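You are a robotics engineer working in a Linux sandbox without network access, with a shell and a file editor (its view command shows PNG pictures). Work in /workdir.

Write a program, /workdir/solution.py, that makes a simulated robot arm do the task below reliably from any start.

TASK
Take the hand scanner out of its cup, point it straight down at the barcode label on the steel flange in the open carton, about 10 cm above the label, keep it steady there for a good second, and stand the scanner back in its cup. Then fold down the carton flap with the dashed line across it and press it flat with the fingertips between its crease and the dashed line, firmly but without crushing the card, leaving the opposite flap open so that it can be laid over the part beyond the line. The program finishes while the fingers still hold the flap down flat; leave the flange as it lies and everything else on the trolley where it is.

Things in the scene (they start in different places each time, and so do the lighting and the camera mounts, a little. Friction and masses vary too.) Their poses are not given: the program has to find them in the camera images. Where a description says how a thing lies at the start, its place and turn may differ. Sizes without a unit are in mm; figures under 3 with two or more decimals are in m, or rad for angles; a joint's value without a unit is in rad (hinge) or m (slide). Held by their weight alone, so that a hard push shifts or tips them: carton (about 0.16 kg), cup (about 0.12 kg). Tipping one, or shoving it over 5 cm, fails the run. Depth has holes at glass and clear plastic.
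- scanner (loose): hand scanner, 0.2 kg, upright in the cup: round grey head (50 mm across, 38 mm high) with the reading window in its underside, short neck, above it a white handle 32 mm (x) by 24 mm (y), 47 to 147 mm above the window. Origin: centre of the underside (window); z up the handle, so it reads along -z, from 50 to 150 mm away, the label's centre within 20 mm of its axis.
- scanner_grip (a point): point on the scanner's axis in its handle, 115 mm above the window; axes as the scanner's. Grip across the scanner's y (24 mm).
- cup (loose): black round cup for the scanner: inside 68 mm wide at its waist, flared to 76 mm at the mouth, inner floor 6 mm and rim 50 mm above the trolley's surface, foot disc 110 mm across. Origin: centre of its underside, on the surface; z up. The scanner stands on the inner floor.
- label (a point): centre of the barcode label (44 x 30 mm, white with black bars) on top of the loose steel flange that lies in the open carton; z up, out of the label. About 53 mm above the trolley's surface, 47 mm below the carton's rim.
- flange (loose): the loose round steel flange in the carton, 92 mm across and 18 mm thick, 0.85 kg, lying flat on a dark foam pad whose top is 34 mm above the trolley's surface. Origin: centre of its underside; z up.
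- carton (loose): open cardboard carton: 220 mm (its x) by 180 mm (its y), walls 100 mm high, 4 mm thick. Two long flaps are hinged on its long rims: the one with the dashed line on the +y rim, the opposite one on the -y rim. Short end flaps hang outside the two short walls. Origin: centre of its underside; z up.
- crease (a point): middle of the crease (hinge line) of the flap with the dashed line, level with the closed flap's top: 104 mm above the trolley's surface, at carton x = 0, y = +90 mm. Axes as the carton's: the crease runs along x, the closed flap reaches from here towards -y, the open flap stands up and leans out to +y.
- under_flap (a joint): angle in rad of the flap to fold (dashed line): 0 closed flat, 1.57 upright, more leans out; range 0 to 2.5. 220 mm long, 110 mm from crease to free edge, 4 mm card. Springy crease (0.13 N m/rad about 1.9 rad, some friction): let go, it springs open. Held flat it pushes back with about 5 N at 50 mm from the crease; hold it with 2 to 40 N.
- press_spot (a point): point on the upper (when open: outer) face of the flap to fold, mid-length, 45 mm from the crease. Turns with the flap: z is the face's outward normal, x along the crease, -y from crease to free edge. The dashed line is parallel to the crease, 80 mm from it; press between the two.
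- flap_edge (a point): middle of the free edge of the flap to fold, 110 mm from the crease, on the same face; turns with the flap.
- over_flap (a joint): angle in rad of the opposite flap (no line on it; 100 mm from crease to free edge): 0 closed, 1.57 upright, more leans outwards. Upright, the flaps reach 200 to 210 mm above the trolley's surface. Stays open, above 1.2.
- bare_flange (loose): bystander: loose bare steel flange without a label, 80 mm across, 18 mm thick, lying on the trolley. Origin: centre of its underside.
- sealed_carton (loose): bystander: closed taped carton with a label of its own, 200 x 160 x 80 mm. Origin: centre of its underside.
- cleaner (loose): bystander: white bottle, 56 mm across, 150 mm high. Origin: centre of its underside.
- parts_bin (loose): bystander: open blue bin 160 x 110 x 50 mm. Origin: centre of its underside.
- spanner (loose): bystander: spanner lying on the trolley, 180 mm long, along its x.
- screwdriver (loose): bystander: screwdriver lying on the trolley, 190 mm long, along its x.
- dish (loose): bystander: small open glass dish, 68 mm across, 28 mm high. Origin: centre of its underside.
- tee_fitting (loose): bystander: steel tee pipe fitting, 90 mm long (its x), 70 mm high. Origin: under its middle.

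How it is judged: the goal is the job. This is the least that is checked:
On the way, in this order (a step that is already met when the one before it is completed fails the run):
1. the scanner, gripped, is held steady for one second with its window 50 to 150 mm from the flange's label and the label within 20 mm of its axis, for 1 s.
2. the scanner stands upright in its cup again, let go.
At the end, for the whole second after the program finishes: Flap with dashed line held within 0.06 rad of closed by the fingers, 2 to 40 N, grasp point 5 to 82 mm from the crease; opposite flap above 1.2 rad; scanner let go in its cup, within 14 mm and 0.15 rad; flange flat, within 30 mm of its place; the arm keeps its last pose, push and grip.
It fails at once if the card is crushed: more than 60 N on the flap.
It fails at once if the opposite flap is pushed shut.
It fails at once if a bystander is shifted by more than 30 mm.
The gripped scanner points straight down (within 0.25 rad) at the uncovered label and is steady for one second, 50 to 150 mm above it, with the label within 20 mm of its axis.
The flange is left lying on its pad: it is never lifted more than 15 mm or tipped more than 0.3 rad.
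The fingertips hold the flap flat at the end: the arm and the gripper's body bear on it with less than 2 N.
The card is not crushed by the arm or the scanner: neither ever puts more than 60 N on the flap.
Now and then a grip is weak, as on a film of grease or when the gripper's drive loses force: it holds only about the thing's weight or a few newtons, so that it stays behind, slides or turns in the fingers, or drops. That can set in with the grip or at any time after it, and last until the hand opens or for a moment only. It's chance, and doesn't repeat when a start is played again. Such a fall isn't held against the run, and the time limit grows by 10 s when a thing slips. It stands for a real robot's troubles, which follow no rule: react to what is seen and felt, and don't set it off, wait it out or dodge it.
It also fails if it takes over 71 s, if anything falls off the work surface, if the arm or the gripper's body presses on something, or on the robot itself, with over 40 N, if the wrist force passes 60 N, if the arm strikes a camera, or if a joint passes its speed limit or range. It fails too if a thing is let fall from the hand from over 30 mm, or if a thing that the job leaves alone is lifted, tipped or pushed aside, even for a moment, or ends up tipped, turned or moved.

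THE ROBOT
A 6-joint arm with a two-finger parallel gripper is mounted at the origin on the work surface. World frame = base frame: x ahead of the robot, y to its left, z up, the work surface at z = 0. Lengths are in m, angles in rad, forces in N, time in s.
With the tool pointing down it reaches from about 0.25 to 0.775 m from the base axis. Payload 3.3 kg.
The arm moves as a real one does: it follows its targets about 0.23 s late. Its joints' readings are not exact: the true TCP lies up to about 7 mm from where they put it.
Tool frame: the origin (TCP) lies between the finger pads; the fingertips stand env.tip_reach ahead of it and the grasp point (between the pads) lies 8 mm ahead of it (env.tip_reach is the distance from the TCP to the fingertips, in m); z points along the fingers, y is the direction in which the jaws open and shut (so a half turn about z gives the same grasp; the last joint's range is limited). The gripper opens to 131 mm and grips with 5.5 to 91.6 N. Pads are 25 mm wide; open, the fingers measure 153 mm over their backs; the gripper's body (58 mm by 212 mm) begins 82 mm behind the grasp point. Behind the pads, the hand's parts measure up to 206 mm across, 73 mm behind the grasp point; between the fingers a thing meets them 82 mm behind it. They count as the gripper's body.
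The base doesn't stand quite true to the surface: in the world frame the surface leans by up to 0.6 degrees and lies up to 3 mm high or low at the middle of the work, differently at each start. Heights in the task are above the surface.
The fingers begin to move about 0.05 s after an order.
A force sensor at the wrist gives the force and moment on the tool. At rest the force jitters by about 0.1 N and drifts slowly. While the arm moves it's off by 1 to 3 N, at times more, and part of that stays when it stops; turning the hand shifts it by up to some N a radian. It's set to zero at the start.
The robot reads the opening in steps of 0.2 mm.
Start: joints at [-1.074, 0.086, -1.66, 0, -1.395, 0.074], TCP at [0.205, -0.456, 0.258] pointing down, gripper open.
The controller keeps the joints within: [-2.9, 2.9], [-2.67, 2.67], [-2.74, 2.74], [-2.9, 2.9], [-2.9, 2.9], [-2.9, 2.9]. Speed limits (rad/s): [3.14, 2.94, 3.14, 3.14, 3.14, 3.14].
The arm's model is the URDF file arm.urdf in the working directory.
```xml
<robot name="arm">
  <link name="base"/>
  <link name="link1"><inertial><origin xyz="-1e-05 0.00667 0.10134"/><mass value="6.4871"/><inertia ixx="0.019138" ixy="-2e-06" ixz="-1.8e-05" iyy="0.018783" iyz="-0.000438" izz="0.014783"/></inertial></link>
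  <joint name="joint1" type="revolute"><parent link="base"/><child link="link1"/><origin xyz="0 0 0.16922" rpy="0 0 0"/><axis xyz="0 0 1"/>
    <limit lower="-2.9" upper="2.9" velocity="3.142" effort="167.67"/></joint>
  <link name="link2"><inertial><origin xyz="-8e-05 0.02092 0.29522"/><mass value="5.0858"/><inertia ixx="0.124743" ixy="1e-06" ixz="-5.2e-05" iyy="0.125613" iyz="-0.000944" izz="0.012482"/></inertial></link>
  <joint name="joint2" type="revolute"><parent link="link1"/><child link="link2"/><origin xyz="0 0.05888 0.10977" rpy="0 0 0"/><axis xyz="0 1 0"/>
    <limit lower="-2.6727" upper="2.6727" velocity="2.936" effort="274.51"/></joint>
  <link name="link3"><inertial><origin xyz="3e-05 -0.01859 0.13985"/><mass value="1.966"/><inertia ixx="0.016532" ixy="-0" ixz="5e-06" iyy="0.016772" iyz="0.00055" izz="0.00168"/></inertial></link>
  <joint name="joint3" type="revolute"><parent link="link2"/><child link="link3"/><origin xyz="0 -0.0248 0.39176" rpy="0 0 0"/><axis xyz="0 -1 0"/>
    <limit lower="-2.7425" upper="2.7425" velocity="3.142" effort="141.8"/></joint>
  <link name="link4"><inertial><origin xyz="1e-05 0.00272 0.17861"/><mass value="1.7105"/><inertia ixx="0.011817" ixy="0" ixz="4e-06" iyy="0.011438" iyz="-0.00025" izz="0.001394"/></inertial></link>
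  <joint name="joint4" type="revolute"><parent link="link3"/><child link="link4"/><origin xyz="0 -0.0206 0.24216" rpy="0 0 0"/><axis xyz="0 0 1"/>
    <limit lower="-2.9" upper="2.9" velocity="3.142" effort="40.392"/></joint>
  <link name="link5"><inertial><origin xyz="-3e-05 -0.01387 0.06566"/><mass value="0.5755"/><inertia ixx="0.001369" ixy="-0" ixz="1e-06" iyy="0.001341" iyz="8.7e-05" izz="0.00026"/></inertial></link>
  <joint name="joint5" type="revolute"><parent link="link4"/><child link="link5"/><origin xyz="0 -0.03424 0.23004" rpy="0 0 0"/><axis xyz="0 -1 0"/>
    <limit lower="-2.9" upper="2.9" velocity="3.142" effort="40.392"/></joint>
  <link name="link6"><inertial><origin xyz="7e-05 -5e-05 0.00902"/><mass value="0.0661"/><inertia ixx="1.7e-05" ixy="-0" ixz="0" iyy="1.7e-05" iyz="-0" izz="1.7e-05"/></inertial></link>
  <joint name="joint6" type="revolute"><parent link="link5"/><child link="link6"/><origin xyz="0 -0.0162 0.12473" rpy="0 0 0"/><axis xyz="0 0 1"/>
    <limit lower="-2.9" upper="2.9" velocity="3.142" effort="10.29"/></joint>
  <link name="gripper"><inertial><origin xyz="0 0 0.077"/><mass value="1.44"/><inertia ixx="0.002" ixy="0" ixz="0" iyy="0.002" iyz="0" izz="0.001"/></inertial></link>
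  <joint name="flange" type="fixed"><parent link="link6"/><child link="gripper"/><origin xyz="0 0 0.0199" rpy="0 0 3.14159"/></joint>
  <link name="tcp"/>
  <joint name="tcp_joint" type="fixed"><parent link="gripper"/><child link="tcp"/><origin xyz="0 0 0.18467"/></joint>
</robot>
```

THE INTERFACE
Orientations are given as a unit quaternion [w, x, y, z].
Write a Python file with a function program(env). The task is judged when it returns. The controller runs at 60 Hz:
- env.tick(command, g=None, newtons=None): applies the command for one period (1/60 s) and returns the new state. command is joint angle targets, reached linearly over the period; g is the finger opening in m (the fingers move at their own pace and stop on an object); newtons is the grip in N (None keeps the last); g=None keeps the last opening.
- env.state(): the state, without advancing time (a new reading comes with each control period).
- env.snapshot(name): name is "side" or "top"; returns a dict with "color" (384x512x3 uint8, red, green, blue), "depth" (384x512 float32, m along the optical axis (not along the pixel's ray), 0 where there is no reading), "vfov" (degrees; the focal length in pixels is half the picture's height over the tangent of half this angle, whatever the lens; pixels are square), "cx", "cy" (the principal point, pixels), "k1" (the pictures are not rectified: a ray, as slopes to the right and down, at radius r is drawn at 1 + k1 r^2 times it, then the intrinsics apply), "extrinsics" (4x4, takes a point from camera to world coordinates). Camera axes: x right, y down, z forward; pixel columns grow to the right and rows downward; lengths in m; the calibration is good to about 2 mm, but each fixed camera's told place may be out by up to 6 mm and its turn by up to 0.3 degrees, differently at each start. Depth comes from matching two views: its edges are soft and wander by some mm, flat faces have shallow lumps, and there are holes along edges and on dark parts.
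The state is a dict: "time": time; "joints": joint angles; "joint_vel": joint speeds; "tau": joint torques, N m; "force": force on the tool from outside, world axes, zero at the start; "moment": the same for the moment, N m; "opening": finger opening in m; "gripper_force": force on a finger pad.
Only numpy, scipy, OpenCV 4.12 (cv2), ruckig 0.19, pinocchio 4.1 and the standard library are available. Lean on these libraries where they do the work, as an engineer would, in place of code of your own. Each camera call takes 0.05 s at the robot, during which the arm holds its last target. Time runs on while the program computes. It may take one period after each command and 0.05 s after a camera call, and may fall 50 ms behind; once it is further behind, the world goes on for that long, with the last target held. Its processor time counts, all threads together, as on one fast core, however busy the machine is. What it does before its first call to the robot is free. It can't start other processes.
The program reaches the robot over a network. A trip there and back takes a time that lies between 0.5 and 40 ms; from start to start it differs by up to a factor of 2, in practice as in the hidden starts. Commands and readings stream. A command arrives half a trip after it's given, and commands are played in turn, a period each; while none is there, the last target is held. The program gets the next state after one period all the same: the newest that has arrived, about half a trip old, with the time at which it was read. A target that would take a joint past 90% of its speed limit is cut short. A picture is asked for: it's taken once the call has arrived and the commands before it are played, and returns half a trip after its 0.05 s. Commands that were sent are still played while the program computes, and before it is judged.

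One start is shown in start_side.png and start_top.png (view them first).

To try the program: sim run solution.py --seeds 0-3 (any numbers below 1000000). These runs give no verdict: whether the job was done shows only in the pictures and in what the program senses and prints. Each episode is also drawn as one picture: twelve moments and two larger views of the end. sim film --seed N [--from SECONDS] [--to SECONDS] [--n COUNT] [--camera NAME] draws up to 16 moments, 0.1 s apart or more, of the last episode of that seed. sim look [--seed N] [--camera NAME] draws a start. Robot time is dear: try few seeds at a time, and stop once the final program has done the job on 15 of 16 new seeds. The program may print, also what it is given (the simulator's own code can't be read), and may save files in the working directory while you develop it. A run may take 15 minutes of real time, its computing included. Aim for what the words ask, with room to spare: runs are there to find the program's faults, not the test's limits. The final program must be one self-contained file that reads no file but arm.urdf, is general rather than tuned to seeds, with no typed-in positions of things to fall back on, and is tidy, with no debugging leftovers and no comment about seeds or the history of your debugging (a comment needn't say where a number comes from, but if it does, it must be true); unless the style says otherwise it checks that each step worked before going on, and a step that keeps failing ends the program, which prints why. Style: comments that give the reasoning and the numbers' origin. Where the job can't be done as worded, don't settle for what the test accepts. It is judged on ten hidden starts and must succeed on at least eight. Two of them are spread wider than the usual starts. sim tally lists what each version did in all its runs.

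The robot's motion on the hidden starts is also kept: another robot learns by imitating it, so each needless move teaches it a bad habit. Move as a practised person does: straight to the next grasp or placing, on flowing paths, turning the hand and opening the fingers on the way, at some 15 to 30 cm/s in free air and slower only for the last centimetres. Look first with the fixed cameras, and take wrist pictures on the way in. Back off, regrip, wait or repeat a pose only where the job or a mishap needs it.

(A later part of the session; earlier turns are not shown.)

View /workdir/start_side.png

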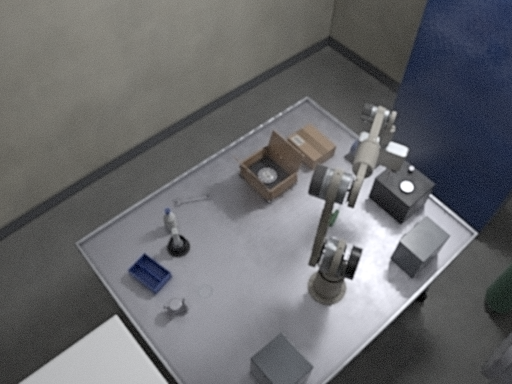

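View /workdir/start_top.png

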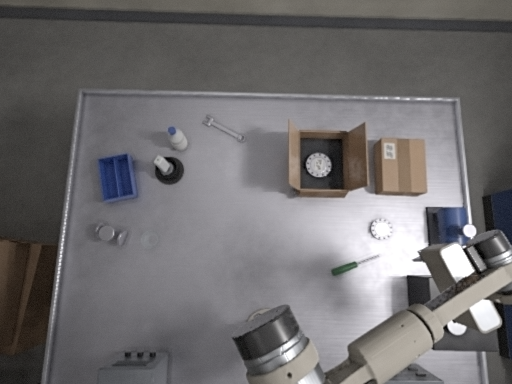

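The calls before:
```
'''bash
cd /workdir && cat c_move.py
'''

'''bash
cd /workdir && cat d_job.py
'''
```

```text
# ======================================================================== moving

def timed_path(points, speeds, rounding):
    """Positions, one a period, along a polyline with rounded corners, and for each how many
    corners lie behind it. speeds has a limit for each leg; the path starts and ends at rest.

    rounding gives for each corner how far before and after it the curve may reach."""
    points = np.array(points)
    legs = np.diff(points, axis=0)
    lengths = np.linalg.norm(legs, axis=1) + 1e-9
    t = np.linspace(0, 1, 21)[:, None]
    curve, passed = [points[:1]], [[0]]
    for i, (before, after) in enumerate(rounding):
        a = points[i + 1] - legs[i] * min(before / lengths[i], 1.0 if i == 0 else 0.5)
        b = points[i + 1] + legs[i + 1] * min(after / lengths[i + 1], 1.0 if i == len(legs) - 2 else 0.5)
        curve.append((1 - t) ** 2 * a + 2 * t * (1 - t) * points[i + 1] + t ** 2 * b)
        passed.append(i + t[:, 0])
    curve, passed = np.vstack(curve + [points[-1:]]), np.concatenate(passed + [[len(legs) - 1]])
    arc = np.cumsum([0, *np.linalg.norm(np.diff(curve, axis=0), axis=1) + 1e-9])

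    s = np.linspace(0, arc[-1], max(9, int(arc[-1] / 0.002)))
    speed = np.interp(np.interp(s, arc, passed), np.arange(len(legs)), speeds)
    speed[[0, -1]] = 0
    gain = 2 * 0.8 * s                  # v^2 = 2 a s, at a gentle 0.8 m/s^2
    square = np.minimum(np.minimum.accumulate(speed ** 2 - gain) + gain,
                        np.minimum.accumulate((speed ** 2 + gain)[::-1])[::-1] - gain)
    speed = np.sqrt(np.maximum(square, 0))
    times = np.cumsum([0, *2 * np.diff(s) / (speed[1:] + speed[:-1])])
    # A moving average over nine periods limits the jerk.
    s = uniform_filter1d(np.interp(np.arange(-3 * DT, times[-1] + 5 * DT, DT), times, s), 9, mode="nearest")
    return np.column_stack([np.interp(s, arc, c) for c in curve.T]), np.interp(s, arc, passed)


def ease(u):
    u = np.clip(u, 0, 1)
    return u * u * (3 - 2 * u)


def within_reach(p, R):
    """p, drawn in towards the base if the elbow would come within half a radian of straight.
    Only the high parts of a path at the far side of the trolley are ever affected."""
    wrist = p - WRIST_BEHIND * R[:, 2] - SHOULDER
    radius, most = np.hypot(*wrist[:2]), np.sqrt(0.835 ** 2 - wrist[2] ** 2)
    return p - at_height(wrist, 0.0) * max(0.0, 1 - most / radius)


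def box_distance(points, centre, half):
    d = abs(points - centre) - half
    return np.linalg.norm(np.maximum(d, 0), axis=-1) + np.minimum(d.max(-1), 0)


class Arm:
    """Streams hand poses to the robot. p, R, q, opening and squeeze are as last commanded."""

    def __init__(self, env):
        self.env = env
        self.model = pin.buildModelFromUrdf("arm.urdf")
        self.data, self.tcp = self.model.createData(), self.model.getFrameId("tcp")
        self.limit = self.model.upperPositionLimit - 0.1
        self.tip = env.tip_reach - GRASP_AHEAD      # fingertips ahead of the grasp point
        self.state = env.state()
        self.q, self.opening = np.array(self.state["joints"]), self.state["opening"]
        self.squeeze = GRIP_FORCE
        self.set_surface(np.zeros(2), np.zeros(3))

    def set_surface(self, slope, middle):
        self.surface = lambda p: slope @ (p[:2] - middle[:2]) * UP
        self.p, self.R = self.forward(self.q)

    def forward(self, q):
        pin.framesForwardKinematics(self.model, self.data, q + JOINT_OFFSETS)
        tcp = self.data.oMf[self.tcp]
        p = tcp.translation + GRASP_AHEAD * tcp.rotation[:, 2]
        return p - self.surface(p), tcp.rotation.copy()

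    def inverse(self, p, R, q, rounds=2):
        """Damped Newton steps from q, so the arm keeps its posture."""
        for _ in range(rounds):
            p0, R0 = self.forward(q)
            error = np.concatenate([p - p0 - GRASP_AHEAD * (R[:, 2] - R0[:, 2]), pin.log3(R @ R0.T)])
            J = pin.computeFrameJacobian(self.model, self.data, q + JOINT_OFFSETS, self.tcp, pin.LOCAL_WORLD_ALIGNED)
            change = J.T @ np.linalg.solve(J @ J.T + 1e-5 * np.eye(6), error)
            q = q + change / max(1.0, abs(change).max() / 0.5)
        return q

    def postures(self, p, R):
        """Joint angles for a hand pose, elbow up: the wrist bent down (as at the start), then
        flipped. A spherical wrist gives the first guess; the real one has offsets."""
        wrist = p - WRIST_BEHIND * R[:, 2] - SHOULDER
        reach = np.linalg.norm(wrist)
        if not 0.27 < reach < 0.84:
            return
        elbow = np.arccos((reach ** 2 - UPPER_ARM ** 2 - FOREARM ** 2) / (2 * UPPER_ARM * FOREARM))
        shoulder = np.arccos(wrist[2] / reach) - np.arcsin(FOREARM * np.sin(elbow) / reach)
        q = np.array([np.arctan2(wrist[1], wrist[0]), shoulder, -elbow, 0, 0, 0])
        M = self.forward(q)[1].T @ R
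        bend, roll, spin = np.arccos(np.clip(M[2, 2], -1, 1)), np.arctan2(-M[1, 2], -M[0, 2]), np.arctan2(-M[2, 1], M[2, 0])
        for joints in ((roll, -bend, spin), (roll + np.pi, bend, spin + np.pi)):
            q[3:] = joints
            solved = (self.inverse(p, R, q, 8) + np.pi) % (2 * np.pi) - np.pi
            if (abs(solved) < self.limit).all() and np.linalg.norm(self.forward(solved)[0] - p) < 0.001:
                yield solved

    def downward(self, p):
        """Joint angles for the hand pointing down at p, with joint 6 in the middle of its range."""
        R = rot_z(np.arctan2(p[1], p[0])) @ np.diag([1.0, -1.0, -1.0])
        for q in self.postures(within_reach(p, R), R):
            return q
        raise Failure("the place is out of the arm's reach")

    def turn_for(self, jaw, *places):
        """The turn about the vertical that lays the downward hand's jaws along a direction. Half
        turns give the same grasp: take the least that keeps joint 6 in range at all the places."""
        turn = (np.arctan2(jaw[1], jaw[0]) - np.arctan2(self.R[1, 1], self.R[0, 1])) % np.pi
        swept = np.array([np.arctan2(p[1], p[0]) for p in places]) - np.arctan2(self.p[1], self.p[0])
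        return min(turn + np.pi * np.arange(-2, 2),
                   key=lambda t: (abs(self.q[5] + swept - t).max() > 2.6, abs(t) + abs(swept[0] - t)))

    def hand_clearance(self, things, p, R):
        """Least gap from the open hand to some points and to the surface, on its way down to p."""
        near = np.vstack([things[np.linalg.norm(things[:, :2] - p[:2], axis=1) < 0.24], p - UP])   # never empty
        near = (near - p - np.array([0, 0.015, 0.035, 0.06, 0.1, 0.14])[:, None, None] * UP) @ R
        near[..., 1] = abs(near[..., 1])
        body = [0, 0, -(MOUNT_BEHIND + BODY_BEHIND) / 2], [BODY_X, BODY_Y, (MOUNT_BEHIND - BODY_BEHIND) / 2]
        finger = ([0, (GRIP_OPENING + FINGER_THICKNESS) / 2, (self.tip - BODY_BEHIND) / 2],
                  [PAD_WIDTH / 2, FINGER_THICKNESS / 2, (self.tip + BODY_BEHIND) / 2])
        above_surface = p[2] + R[2] @ body[0] - abs(R[2]) @ body[1]
        # The fingers may come closer: they go slowly, and a touch is felt.
        return min(box_distance(near, *body).min(), above_surface, box_distance(near, *finger).min() + 0.008)

    @property
    def where(self):
        return self.forward(np.array(self.state["joints"]))[0]

    @property
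    def force(self):
        return np.array(self.state["force"])

    @property
    def moment(self):
        return np.array(self.state["moment"])

    def step(self, p=None, R=None, opening=None):
        if p is not None:
            self.R = self.R if R is None else R
            self.p = within_reach(p, self.R)
            self.q = self.inverse(self.p, self.R, self.q)
            if (abs(self.q) > self.limit + 0.09).any():
                raise Failure("the path leaves a joint's range")
        if opening is not None:
            self.opening = opening
        self.state = self.env.tick(self.q, opening, self.squeeze)

    def wait(self, seconds, until=lambda: False):
        """Hold the target; True if `until` came true first."""
        for _ in range(round(seconds / DT)):
            if until():
                return True
            self.step()
        return False

    def settle(self, within=0.003, until=lambda: False):
        """Let the lagging arm catch up with its target; True if `until` came true first."""
        for _ in range(round(0.6 / DT)):
            if until():
                return True
            if np.linalg.norm(self.where - self.p) < within:
                break
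            self.step()
        return False

    def wrench(self):
        """Force and moment at rest, averaged over a tenth of a second."""
        readings = []
        for _ in range(6):
            self.step()
            readings.append([self.force, self.moment])
        return np.mean(readings, axis=0)

    def glide(self, points, speeds, rounding=(), turn=0.0, opening=None, span=None,
              until=lambda: False, brake=0.0):
        """Follow a rounded path, turning about the vertical and moving the fingers on the way
        (between the two corner counts in span, if given). If `until` comes true, stop within
        `brake` seconds and return True."""
        speeds = np.array(speeds, float)
        for _ in range(15):
            path, passed = timed_path([self.p, *points], speeds, rounding)
            end = len(path) - 1
            first, last = (0, end) if span is None else np.searchsorted(passed, span)
            if 1.5 * abs(turn) <= 2.0 * (last - first) * DT:        # the eased turn peaks under 2 rad/s
                break
            speeds[:int(np.ceil(span[1])) + 1] *= 0.85
        R0, opening0 = self.R, self.opening
        at, rate, stopping = 0.0, 1.0, False
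        while at < end and rate > 0:
            at = min(at + rate, end)
            i, u = min(int(at), end - 1), ease((at - first) / max(last - first, 1))
            self.step(path[i] + (at - i) * (path[i + 1] - path[i]), rot_z(u * turn) @ R0,
                      None if opening is None else opening0 + u * (opening - opening0))
            stopping = until() or stopping
            if stopping:
                rate -= DT / max(brake, DT)
        return stopping

    def swing(self, q, opening=None, until=lambda: False):
        """Move straight in joint space, as a large change of the hand's tilt needs."""
        q0, opening0 = self.q, self.opening
        length = np.linalg.norm(np.diff([self.forward(v)[0] for v in np.linspace(q0, q, 10)], axis=0), axis=1).sum()
        seconds = max(0.4, 1.25 * length / FAST, abs(q - q0).max() / 1.0)
        for u in ease(np.linspace(0, 1, round(seconds / DT))):
            self.q = q0 + u * (q - q0)
            self.p, self.R = self.forward(self.q)
            self.step(opening=None if opening is None else opening0 + u * (opening - opening0))
            if until():
                return True
        return False

    def stop_here(self):
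        """Drop the lead that the target has on the arm, so that it pushes no further."""
        self.step(self.where)


# ======================================================================== regrasping a fallen scanner

class Regrasp:
    """Plans how to pick up a scanner that lies or leans, and how to stand it in the cup.

    The jaws close across the handle. The hand is pitched against the scanner's axis, so once
    the scanner is upright the hand is tilted by that pitch; the least pitch that keeps hand and
    wrist clear of everything wins. The hand goes straight down and up at both ends."""

    def __init__(self, arm, top, carton, cup, window, axis):
        self.arm = arm
        seen = top.xyz[top.in_reach() & (top.xyz[..., 2] > 0.012) & (top.xyz[..., 2] < TALLEST + 0.01)]
        seen = seen[scanner_distance(window, axis, seen) > 0.012]
        seen = seen[np.unique(np.round(seen / 0.008).astype(int), axis=0, return_index=True)[1]]
        self.things = np.vstack([seen, carton.outline()])

        for _, p, R, pitch in sorted(self._grasps(window, axis), key=lambda g: g[0])[:40]:
            picks = [(q, R @ half) for half in (np.eye(3), rot_z(np.pi)) for q in self._columns(p, R @ half)]
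            for q, hand in sorted(picks, key=lambda pick: abs(pick[0] - arm.q).max()):
                self.pick, self.above_pick = p, q
                self.window = hand.T @ (window - p)         # in the tool frame
                if self._plan_seat(cup, hand.T @ axis) and self._free_swing(arm.q, q):
                    print(f"regrasping with the hand pitched {np.degrees(pitch):.0f} degrees to the scanner")
                    return
        raise Failure("the scanner lies where the hand cannot get at it")

    def _grasps(self, window, axis):
        """(cost, p, R, pitch) of each grasp that leaves the hand room."""
        level = unit(np.cross(UP, axis) + [0, 1e-6, 0])
        rolls = np.radians((0, 20, -20, 40, -40) if axis[2] < 0.7 else (0, 30, -30, 60, -60, 90))
        for along, roll, pitch in itertools.product((0.115, 0.095, 0.075), rolls, np.radians((0, 20, 35, 50, 65, 80, 95))):
            jaw = pin.exp3(roll * axis) @ level
            ahead = pin.exp3(-pitch * jaw) @ -axis
            tilt = np.arccos(-ahead[2])
            R, p = np.column_stack([np.cross(jaw, ahead), jaw, ahead]), window + along * axis
            corner = [PAD_WIDTH / 2, GRIP_OPENING / 2 + FINGER_THICKNESS, self.arm.tip]
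            raised = max(0.0, 0.003 + abs(R[2]) @ corner - p[2])        # fingertips off the surface
            if tilt < np.radians(60) and raised < 0.009:
                p = p + raised * UP
                clearance = self.arm.hand_clearance(self.things, p, R)
                if clearance > 0:
                    cost = pitch + tilt + abs(roll) + 60 * raised - 10 * along - 150 * min(clearance, 0.02)
                    yield cost, p, R, pitch

    def _arm_clearance(self, q):
        """Least gap from wrist and forearm, taken as balls of 55 mm radius (sized from the
        pictures, as the URDF has no shapes), to the things and the surface."""
        self.arm.forward(q)
        joint4, joint5, joint6 = (self.arm.data.oMi[k] for k in (4, 5, 6))
        balls = np.vstack([np.linspace(joint4.translation, joint5.translation, 4),
                           np.linspace(joint5.translation, joint6.translation, 3),
                           joint5.translation + np.outer([0.05, 0.1], joint5.rotation[:, 1])])
        gap = balls[:, 2].min()
        if gap < TALLEST + 0.1:
            gap = min(gap, np.linalg.norm(self.things - balls[:, None], axis=-1).min())
        return gap - 0.055

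    def _columns(self, p, R):
        """Joint angles at carrying height from which the hand can go straight down to p."""
        for q in self.arm.postures(p, R):
            if self._arm_clearance(q) < 0.015:
                continue
            for height in np.linspace(p[2], CARRY_HEIGHT, 12):
                before, q = q, self.arm.inverse(within_reach(at_height(p, height), R), R, q, 3)
                if abs(q - before).max() > 0.2 or not 0.35 < abs(q[4]) < 2.1 or (abs(q) > self.arm.limit).any():
                    break       # too near the wrist's singularity, the forearm or a joint's end
            else:
                yield q

    def _free_swing(self, q0, q1, loaded=False):
        """Whether the hand and what hangs from it stay above everything, and clear of the base."""
        for q in np.linspace(q0, q1, 12):
            p, R = self.arm.forward(q)
            lowest = min(p[2] - 0.03, p[2] - BODY_BEHIND * R[2, 2] - BODY_Y * abs(R[2, 1]) - BODY_X)
            if loaded:
                lowest = min(lowest, p[2] + R[2] @ self.window - 0.01)
            if lowest < TALLEST or np.hypot(*p[:2]) < 0.25:
                return False
        return True

    def _plan_seat(self, cup, axis):
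        """Choose the side from which the tilted hand comes to the cup; axis is in the tool frame."""
        jaw = np.array([0.0, 1.0, 0.0])
        upright, options = np.array([np.cross(jaw, axis), jaw, axis]), []
        for azimuth in np.arange(18) * np.pi / 9:
            R = rot_z(azimuth) @ upright
            p = at_height(cup, CUP_FLOOR) - R @ self.window
            options += [(abs(q - self.above_pick).max(), p, R, q) for q in self._columns(p, R)]
        for _, p, R, q in sorted(options, key=lambda o: o[0]):
            if (self.arm.hand_clearance(self.things, p, R) > 0.018 and self._free_swing(self.above_pick, q, loaded=True)
                    and self._free_swing(q, self.arm.downward(at_height(p, CARRY_HEIGHT)))):
                self.seat, self.above_seat = p, q
                return True
        return False
```

```text
# ======================================================================== the job

class Job:
    """The steps of the job. self.cup, handle, label and carton are as the top camera sees them."""

    def __init__(self, env):
        self.arm = Arm(env)
        self.top, self.side = Camera(env, "top", 3), Camera(env, "side", 1)
        self.first_depth = self.top.depth
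        if not self.find_scanner_in_cup():
            raise Failure("no scanner standing in a cup is to be seen")
        self.carton = Carton(self.top, self.side)
        self.label = find_label(self.top, self.carton)
        # The cameras' errors are independent. The side camera is twice as far away, so its
        # turn counts double: about 7 mm of scatter against 4 mm, hence a weight of a quarter.
        self.shift = 0.25 * self.carton.side_shift
        self.arm.set_surface(self.top.plane[:2], (self.cup + self.label) / 2)
        self.scanned = False
        self.weak_for = 0.0         # how long the grip has felt weak
        self.window = None          # the held scanner's window, in the tool frame from the grasp point

    def run(self):
        self.insist(self.scan_and_put_back, self.recover_scanner)
        self.insist(self.fold_flap, self.recover_carton)

    @staticmethod
    def insist(step, recover):
        for attempt in range(TRIES):
            try:
                if attempt:
                    recover()
                return step()
            except Mishap as mishap:
                print(mishap)
        raise Failure(f"{step.__name__} went wrong {TRIES} times")

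    # ---- looking ----

    def find_scanner_in_cup(self):
        found = find_cup(self.top)
        if found:
            self.cup = found[0]
            self.handle, self.handle_yaw = fit_handle(self.top, found[1], self.cup)
        return bool(found)

    def rise(self):
        """Take the empty hand up out of everything and point it down, if it is not so yet."""
        arm = self.arm
        tilted = arm.R[2, 2] > -0.999 or abs(arm.q[3]) > 0.1
        height = CARRY_HEIGHT if tilted else FREE_HEIGHT
        if arm.p[2] < height:
            arm.glide([at_height(arm.p, height)], [0.2])
        if tilted:
            arm.swing(arm.downward(arm.p))

    def look_from_aside(self):
        """Turn the arm out of the top camera's view, to the nearer side, and look."""
        arm = self.arm
        arm.swing(arm.downward(rot_z(np.copysign(1.1, arm.p[1])) @ [0.5, 0.0, CARRY_HEIGHT]), GRIP_OPENING)
        arm.settle(0.01)
        self.top.look(3)

    def scanner_is_in_cup(self):
        """Look from where the hand is, and from aside only if that does not show it there."""
        self.rise()
        self.arm.settle(0.01)
        self.top.look(3)
        if self.find_scanner_in_cup():
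            return True
        self.look_from_aside()
        return self.find_scanner_in_cup()

    def refit_carton(self):
        """A flap that was knocked stays at another angle, as its crease has friction."""
        self.side.look()
        self.carton.refit(self.top, self.side)

    # ---- holding the scanner ----

    def close_fingers(self):
        """Grip the handle; a grip that is weak from the outset is let go and taken again.

        Returns how far from the middle of the jaws the handle stood. The finger that meets it
        first gives the wrist a moment of about 0.1 N m, and the opening then tells how far."""
        arm = self.arm
        free, touches = arm.moment, []

        def gripped():
            twist = (arm.moment - free) @ arm.R[:, 0]
            if abs(twist) > 0.07:
                touches.append((-np.sign(twist), arm.state["opening"]))
            return arm.state["gripper_force"] > 0.85 * GRIP_FORCE

        for attempt in range(2):
            if attempt:
                print("the grip is weak: gripping again")
                self.open_fingers()
            arm.squeeze, self.weak_for = GRIP_FORCE, 0.0
            arm.step(opening=0.0)
            arm.wait(0.55, gripped)
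            arm.wait(0.1)
            if not 0.8 * HANDLE_Y < arm.state["opening"] < 1.1 * np.hypot(HANDLE_X, HANDLE_Y):
                self.open_fingers()
                raise Mishap("the fingers did not close on the handle")
            if gripped():
                break
        side, opening = touches[0] if touches else (0, 0.0)
        return side * np.clip((opening - arm.state["opening"]) / 2, 0.0, 0.012) * arm.R[:, 1]

    def open_fingers(self):
        arm = self.arm
        wanted = min(arm.state["opening"] + 0.025, GRIP_OPENING - 0.005)
        arm.step(opening=GRIP_OPENING)
        if not arm.wait(1.5, lambda: arm.state["opening"] > wanted):
            raise Failure("the fingers do not open")

    def carrying(self):
        """Watch over the held scanner, once a period. As a stop condition it is never true."""
        arm = self.arm
        if arm.state["opening"] < HANDLE_Y / 2:
            raise Mishap("the scanner slipped out of the fingers")
        if np.linalg.norm(arm.force) > 30:
            arm.stop_here()
            raise Failure("the scanner is caught on something")
        # A sound grip reads 0.93 or more of what was ordered.
        self.weak_for = self.weak_for + DT if arm.state["gripper_force"] < 0.85 * arm.squeeze else 0.0
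        if self.weak_for > 2.5 * DT and arm.squeeze == GRIP_FORCE:
            print("the grip feels weak: squeezing harder")
            arm.squeeze = 2 * GRIP_FORCE
        return False

    def come_down(self, points, speeds, rounding, **on_the_way):
        """Lower the open hand round the handle, stopping if the fingers land on something."""
        arm = self.arm
        free = arm.force

        def touched():
            return np.linalg.norm(arm.force - free) > 12

        if arm.glide(points, speeds, rounding, until=touched, **on_the_way) or arm.settle(until=touched):
            arm.step(arm.where + 0.002 * UP)
            arm.wait(0.3)
            if np.linalg.norm(arm.p - points[-1]) > 0.014:
                raise Mishap("the hand touched something on its way to the handle")

    def stand_in_cup(self, seat, via, speeds, rounding, sure=False):
        """Carry the scanner through `via`, lower it until it stands, and let go. seat is the
        grasp point with the scanner on the cup's floor. True if the floor was felt just there.

        A landing costs about 1 N for each mm/s, and a scanner that has slid or turned lands
        early. So it goes in slowly, and more so unless it is `sure` to sit as it was taken."""
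        arm = self.arm
        hanging = arm.wrench()
        mouth = (CUP_RIM - CUP_FLOOR + 0.015) * UP

        def landed():
            # The reading is up to 3 N off in motion; beyond that the cup bears the scanner.
            return (arm.where[2] < seat[2] + mouth[2] and arm.force[2] - hanging[0, 2] > 4.5) or self.carrying()

        for attempt in range(3):
            felt = arm.glide(via + [seat + mouth, seat + 0.006 * UP, seat - 0.005 * UP],
                             speeds + [0.035 if sure and not attempt else 0.025, 0.012],
                             rounding + [(0.03, 0.003), (0.01, 0.003)], until=landed) or arm.wait(0.3, landed)
            if not felt and not self.weak_for:      # a weak grip would just slide down the handle
                felt = arm.glide([seat - 0.03 * UP], [0.015], until=landed) or arm.wait(0.3, landed)
            early = arm.where[2] - seat[2]
            arm.stop_here()
            # The rim is 44 mm above the floor. If two shifts change nothing, it is not the rim:
            # the scanner has slid that far. The caller then looks.
            if early < 0.032 or attempt == 2:
                break

            # On the rim. Under a light push, the moment about the window shows where it bears.
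            print("the scanner landed at the height of the cup's rim: shifting it")
            arm.step(arm.p - 0.002 * UP)
            arm.wait(0.4)
            force, moment = arm.wrench() - hanging
            moment -= np.cross(arm.R @ (self.window + [0, 0, MOUNT_BEHIND]), force)
            seat = seat - 0.012 * unit(np.cross(UP, moment))
            arm.glide([at_height(arm.p, seat[2]) + mouth], [0.08])
            arm.settle(until=self.carrying)
            via, speeds, rounding = [], [0.05], []
        self.open_fingers()
        return felt and abs(early) < 0.008 and not attempt

    # ---- the scan ----

    def scan_and_put_back(self):
        if self.scanned:        # it fell after the scan and has been stood in its cup since
            return
        arm = self.arm
        # The hand keeps its heading from the cup to the label, so an offset of the handle along
        # the pads, which comes from the cameras' error, offsets the same error at the label.
        turn = arm.turn_for(rot_z(self.handle_yaw)[:, 1], self.handle, self.label)
        # Next to the carton, the handle is taken higher up to keep the hand's body off the flap.
        for grip_at in GRIP_AT + np.array([0.0, 0.01, 0.02, 0.03]):
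            grip = at_height(self.handle, CUP_FLOOR + grip_at)
            if arm.hand_clearance(self.carton.outline(), grip, rot_z(turn) @ arm.R) > 0.012:
                break
        grip += self.shift
        self.come_down([at_height(grip, FREE_HEIGHT), grip + 0.055 * UP, grip], [FAST, 0.2, 0.1],
                       [(0.15, 0.08), (0.02, 0.02)], turn=turn, opening=GRIP_OPENING, span=(0, 0.7))
        # Across the jaws that error is felt, and allowed for at the label and at the flap.
        self.shift = self.shift + self.close_fingers()
        self.window = np.array([0.0, 0.0, grip_at])
        target = at_height(self.label, LABEL_HEIGHT + SCAN_RANGE + grip_at) + self.shift
        over_cup, over_label = (at_height(p, CARRY_HEIGHT + grip_at - GRIP_AT) for p in (grip, target))

        def turn_back():
            """A grip that stays weak is renewed, as long as the cup is the nearer end."""
            self.carrying()
            return self.weak_for > 0.3 and np.linalg.norm((arm.p - grip)[:2]) < np.linalg.norm((arm.p - target)[:2])

        if arm.glide([over_cup, over_label, target], [0.22, FAST, 0.18], [(0.17, 0.14), (0.07, 0.08)],
                     until=turn_back, brake=0.3):
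            via = [at_height(grip, arm.p[2])] if np.linalg.norm((arm.p - grip)[:2]) > 0.01 else []
            self.stand_in_cup(grip, via, [0.15] * (len(via) + 1), [(0.06, 0.06)] * len(via))
            raise Mishap("the grip stayed weak, so the scanner was put down to be gripped afresh")
        self.hold_over_label()

        slid = (self.window[2] - grip_at) * UP
        if not self.stand_in_cup(grip + slid, [at_height(arm.p, over_cup[2]) + slid, over_cup + slid],
                                 [0.22, FAST, 0.2], [(0.08, 0.07), (0.14, 0.12)],
                                 sure=arm.squeeze == GRIP_FORCE and not slid.any()):
            raise Mishap("the cup's floor was not felt where it should be")
        if not self.scanned:
            raise Mishap("the scanner could not be held steady over the label")

    def hold_over_label(self):
        """Check the aim with the side camera, and count the time that the scanner is still."""
        arm = self.arm
        window = at_height(self.label, LABEL_HEIGHT + SCAN_RANGE) + self.carton.side_shift
        for _ in range(TRIES):
            arm.settle(until=self.carrying)
            self.side.look()
            error = aim_error(self.side, window)
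            # The estimate itself scatters by some 5 mm across and 9 mm in height, more in glare,
            # so only what a slip would explain is corrected.
            if error is not None and (np.hypot(*error[:2]) > 0.02 or error[2] < -0.025):
                print(f"the scanner is {np.round(1000 * error)} mm off its mark: correcting")
                error[2] = np.clip(error[2], self.window[2] - SCANNER_LENGTH, 0.0)     # it can only slide out
                self.window[2] -= error[2]
                arm.glide([arm.p - error], [0.08], until=self.carrying)
                continue
            force, pads = arm.force, arm.state["gripper_force"]

            def jolted():
                return (self.carrying() or abs(arm.state["gripper_force"] - pads) > 0.1 * pads
                        or abs(arm.force[2] - force[2]) > 2.0)

            if not arm.wait(SCAN_TIME, jolted):
                self.scanned = True
                print("label scanned")
                return
            print("the scanner moved in the fingers: holding again")
            arm.wait(0.2, self.carrying)

    def recover_scanner(self):
        """Make sure that the scanner stands in its cup, and see what else has moved."""
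        self.arm.step(opening=GRIP_OPENING)
        if not self.scanner_is_in_cup():
            self.refit_carton()
            self.pick_up_fallen_scanner()
            if not self.scanner_is_in_cup():
                raise Mishap("the scanner does not stand in its cup")
            self.refit_carton()
            if not self.scanned:
                self.label = find_label(self.top, self.carton)

    def pick_up_fallen_scanner(self):
        arm = self.arm
        self.cup = refind_cup(self.top, self.cup)
        window, axis = find_fallen_scanner(self.top, self.first_depth, self.cup)
        plan = Regrasp(arm, self.top, self.carton, self.cup, window, axis)
        pick = plan.pick + self.shift
        arm.swing(plan.above_pick, GRIP_OPENING)
        arm.settle(0.01)
        self.come_down([pick + 0.09 * UP, pick + 0.04 * UP, pick], [0.2, 0.08, 0.04], [(0.03, 0.02), (0.01, 0.01)])
        self.close_fingers()
        self.window = plan.window
        arm.glide([arm.p + 0.05 * UP, at_height(plan.pick, CARRY_HEIGHT)], [0.08, 0.22], [(0.02, 0.02)],
                  until=self.carrying)
        arm.swing(plan.above_seat, until=self.carrying)
        arm.settle(0.005, self.carrying)
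        self.stand_in_cup(plan.seat + self.shift, [], [0.2], [])

    # ---- the flap ----

    def fold_flap(self):
        """Push the flap over from outside with the shut fingertips, and press it flat.

        The jaws lie along the crease, so the hand's long body stays clear of the other flap."""
        arm, carton = self.arm, self.carton
        free = arm.wrench()[0]

        # The fingers work at the middle of the flap, unless the scanner stands right before it.
        x, y, _ = (self.handle - carton.origin) @ carton.axes
        along = x - np.copysign(0.045, x) if abs(x) < 0.045 and 0 < y < CARTON_Y + 0.18 else 0.0

        def tips_at(out, up):
            """The grasp point for fingertips outside and above the crease."""
            return carton.origin + self.shift + carton.axes @ [along, CARTON_Y + out, CREASE_HEIGHT + up + arm.tip]

        # A sideways push of under 2 N can slide the carton, so the lever is kept long and
        # friction is made to help. While the flap leans out, the fingers' side bears on its
        # edge, just above the tips, and they rise with it: pushed level, it can lock. From upright
        # on, the pads' leading corner spirals in on the crease, and its drag offsets the push.
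        lean = max(carton.angle[1] + 0.2, np.radians(115))
        edge = [tips_at(PAD_WIDTH / 2 - FLAP_WIDTH * np.cos(a), FLAP_WIDTH * np.sin(a) - 0.027)
                for a in (lean, np.radians(105))]
        last = PRESS_AT + PAD_WIDTH / 2
        arc = [tips_at(PAD_WIDTH / 2 - r * np.cos(a), r * np.sin(a))
               for r, a in zip(last + np.array([0.024, 0.016, 0.007, 0.001, 0.0]), np.radians((90, 70, 50, 30, 10)))]
        flat = tips_at(-PRESS_AT, 0.0)

        # The fingertips stay above the scanner and the bottle until they are next to the flap.
        height = CUP_FLOOR + SCANNER_LENGTH + arm.tip + 0.025
        outside = edge[0] + 0.012 * carton.axes[:, 1]
        room = (arm.p - outside) @ carton.axes[:, 1]
        beside = at_height(outside + np.clip(room / 2, 0.01, 0.05) * carton.axes[:, 1], height)
        clear = at_height(arm.p, max(arm.p[2], height + 0.025))
        if room < -0.01:        # the way there leads over the carton
            clear, beside = at_height(clear, max(clear[2], FREE_HEIGHT)), at_height(beside, FREE_HEIGHT)
        points = [clear, beside, outside, edge[1], *arc, flat - 0.015 * UP]
        speeds = [0.2, 0.25, 0.18, 0.13, 0.12, 0.11, 0.1, 0.08, 0.04, 0.012]
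        rounding = [(0.03, 0.06), (0.04, 0.04), (0.015, 0.015)] + [(0.04, 0.04)] * 5 + [(0.01, 0.002)]
        spring = []

        def push():
            return arm.force[2] - free[2]

        def stopped():
            if np.linalg.norm(arm.where - flat) < 0.03:
                spring.append(push())
            return push() > 10 or np.linalg.norm(arm.force - free) > 18

        turn = arm.turn_for(carton.axes[:, 0], outside, flat)
        if not arm.glide(points, speeds, rounding, turn, 0.0, (0.05, 2.0), stopped) and not arm.wait(0.3, stopped):
            raise Mishap("the fingers found no flap to press")
        # The crease pushes back with about 5 N all the way, then the rim stops the flap.
        if not spring or np.median(spring) < 2 or abs(arm.where[2] - flat[2]) > 0.013:
            arm.stop_here()
            raise Mishap("the fingers were stopped, but not by the flap lying flat")

        # The target leads the arm by over 2 mm at that speed, which would double the force,
        # so it is taken back at once. The rest is trimmed slowly, for the arm's lag.
        arm.step(arm.p + 0.002 * UP)
        steady = 0.0
        for _ in range(round(4 / DT)):
            excess = push() - PRESS_FORCE
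            steady = steady + DT if -5 < excess < 9 else 0.0
            arm.step(arm.p + (0.0 if steady else 0.0005 * excess * DT) * UP)
            if steady > 0.4:
                off = 1000 * (arm.where[2] - flat[2])
                print(f"flap held flat with {push():.0f} N, {off:+.0f} mm from the expected height")
                return
        raise Mishap("the push on the flap does not settle")

    def recover_carton(self):
        self.rise()
        self.look_from_aside()
        self.refit_carton()


def program(env):
    try:
        Job(env).run()
    except Failure as failure:
        print(f"stopped: {failure}")
```

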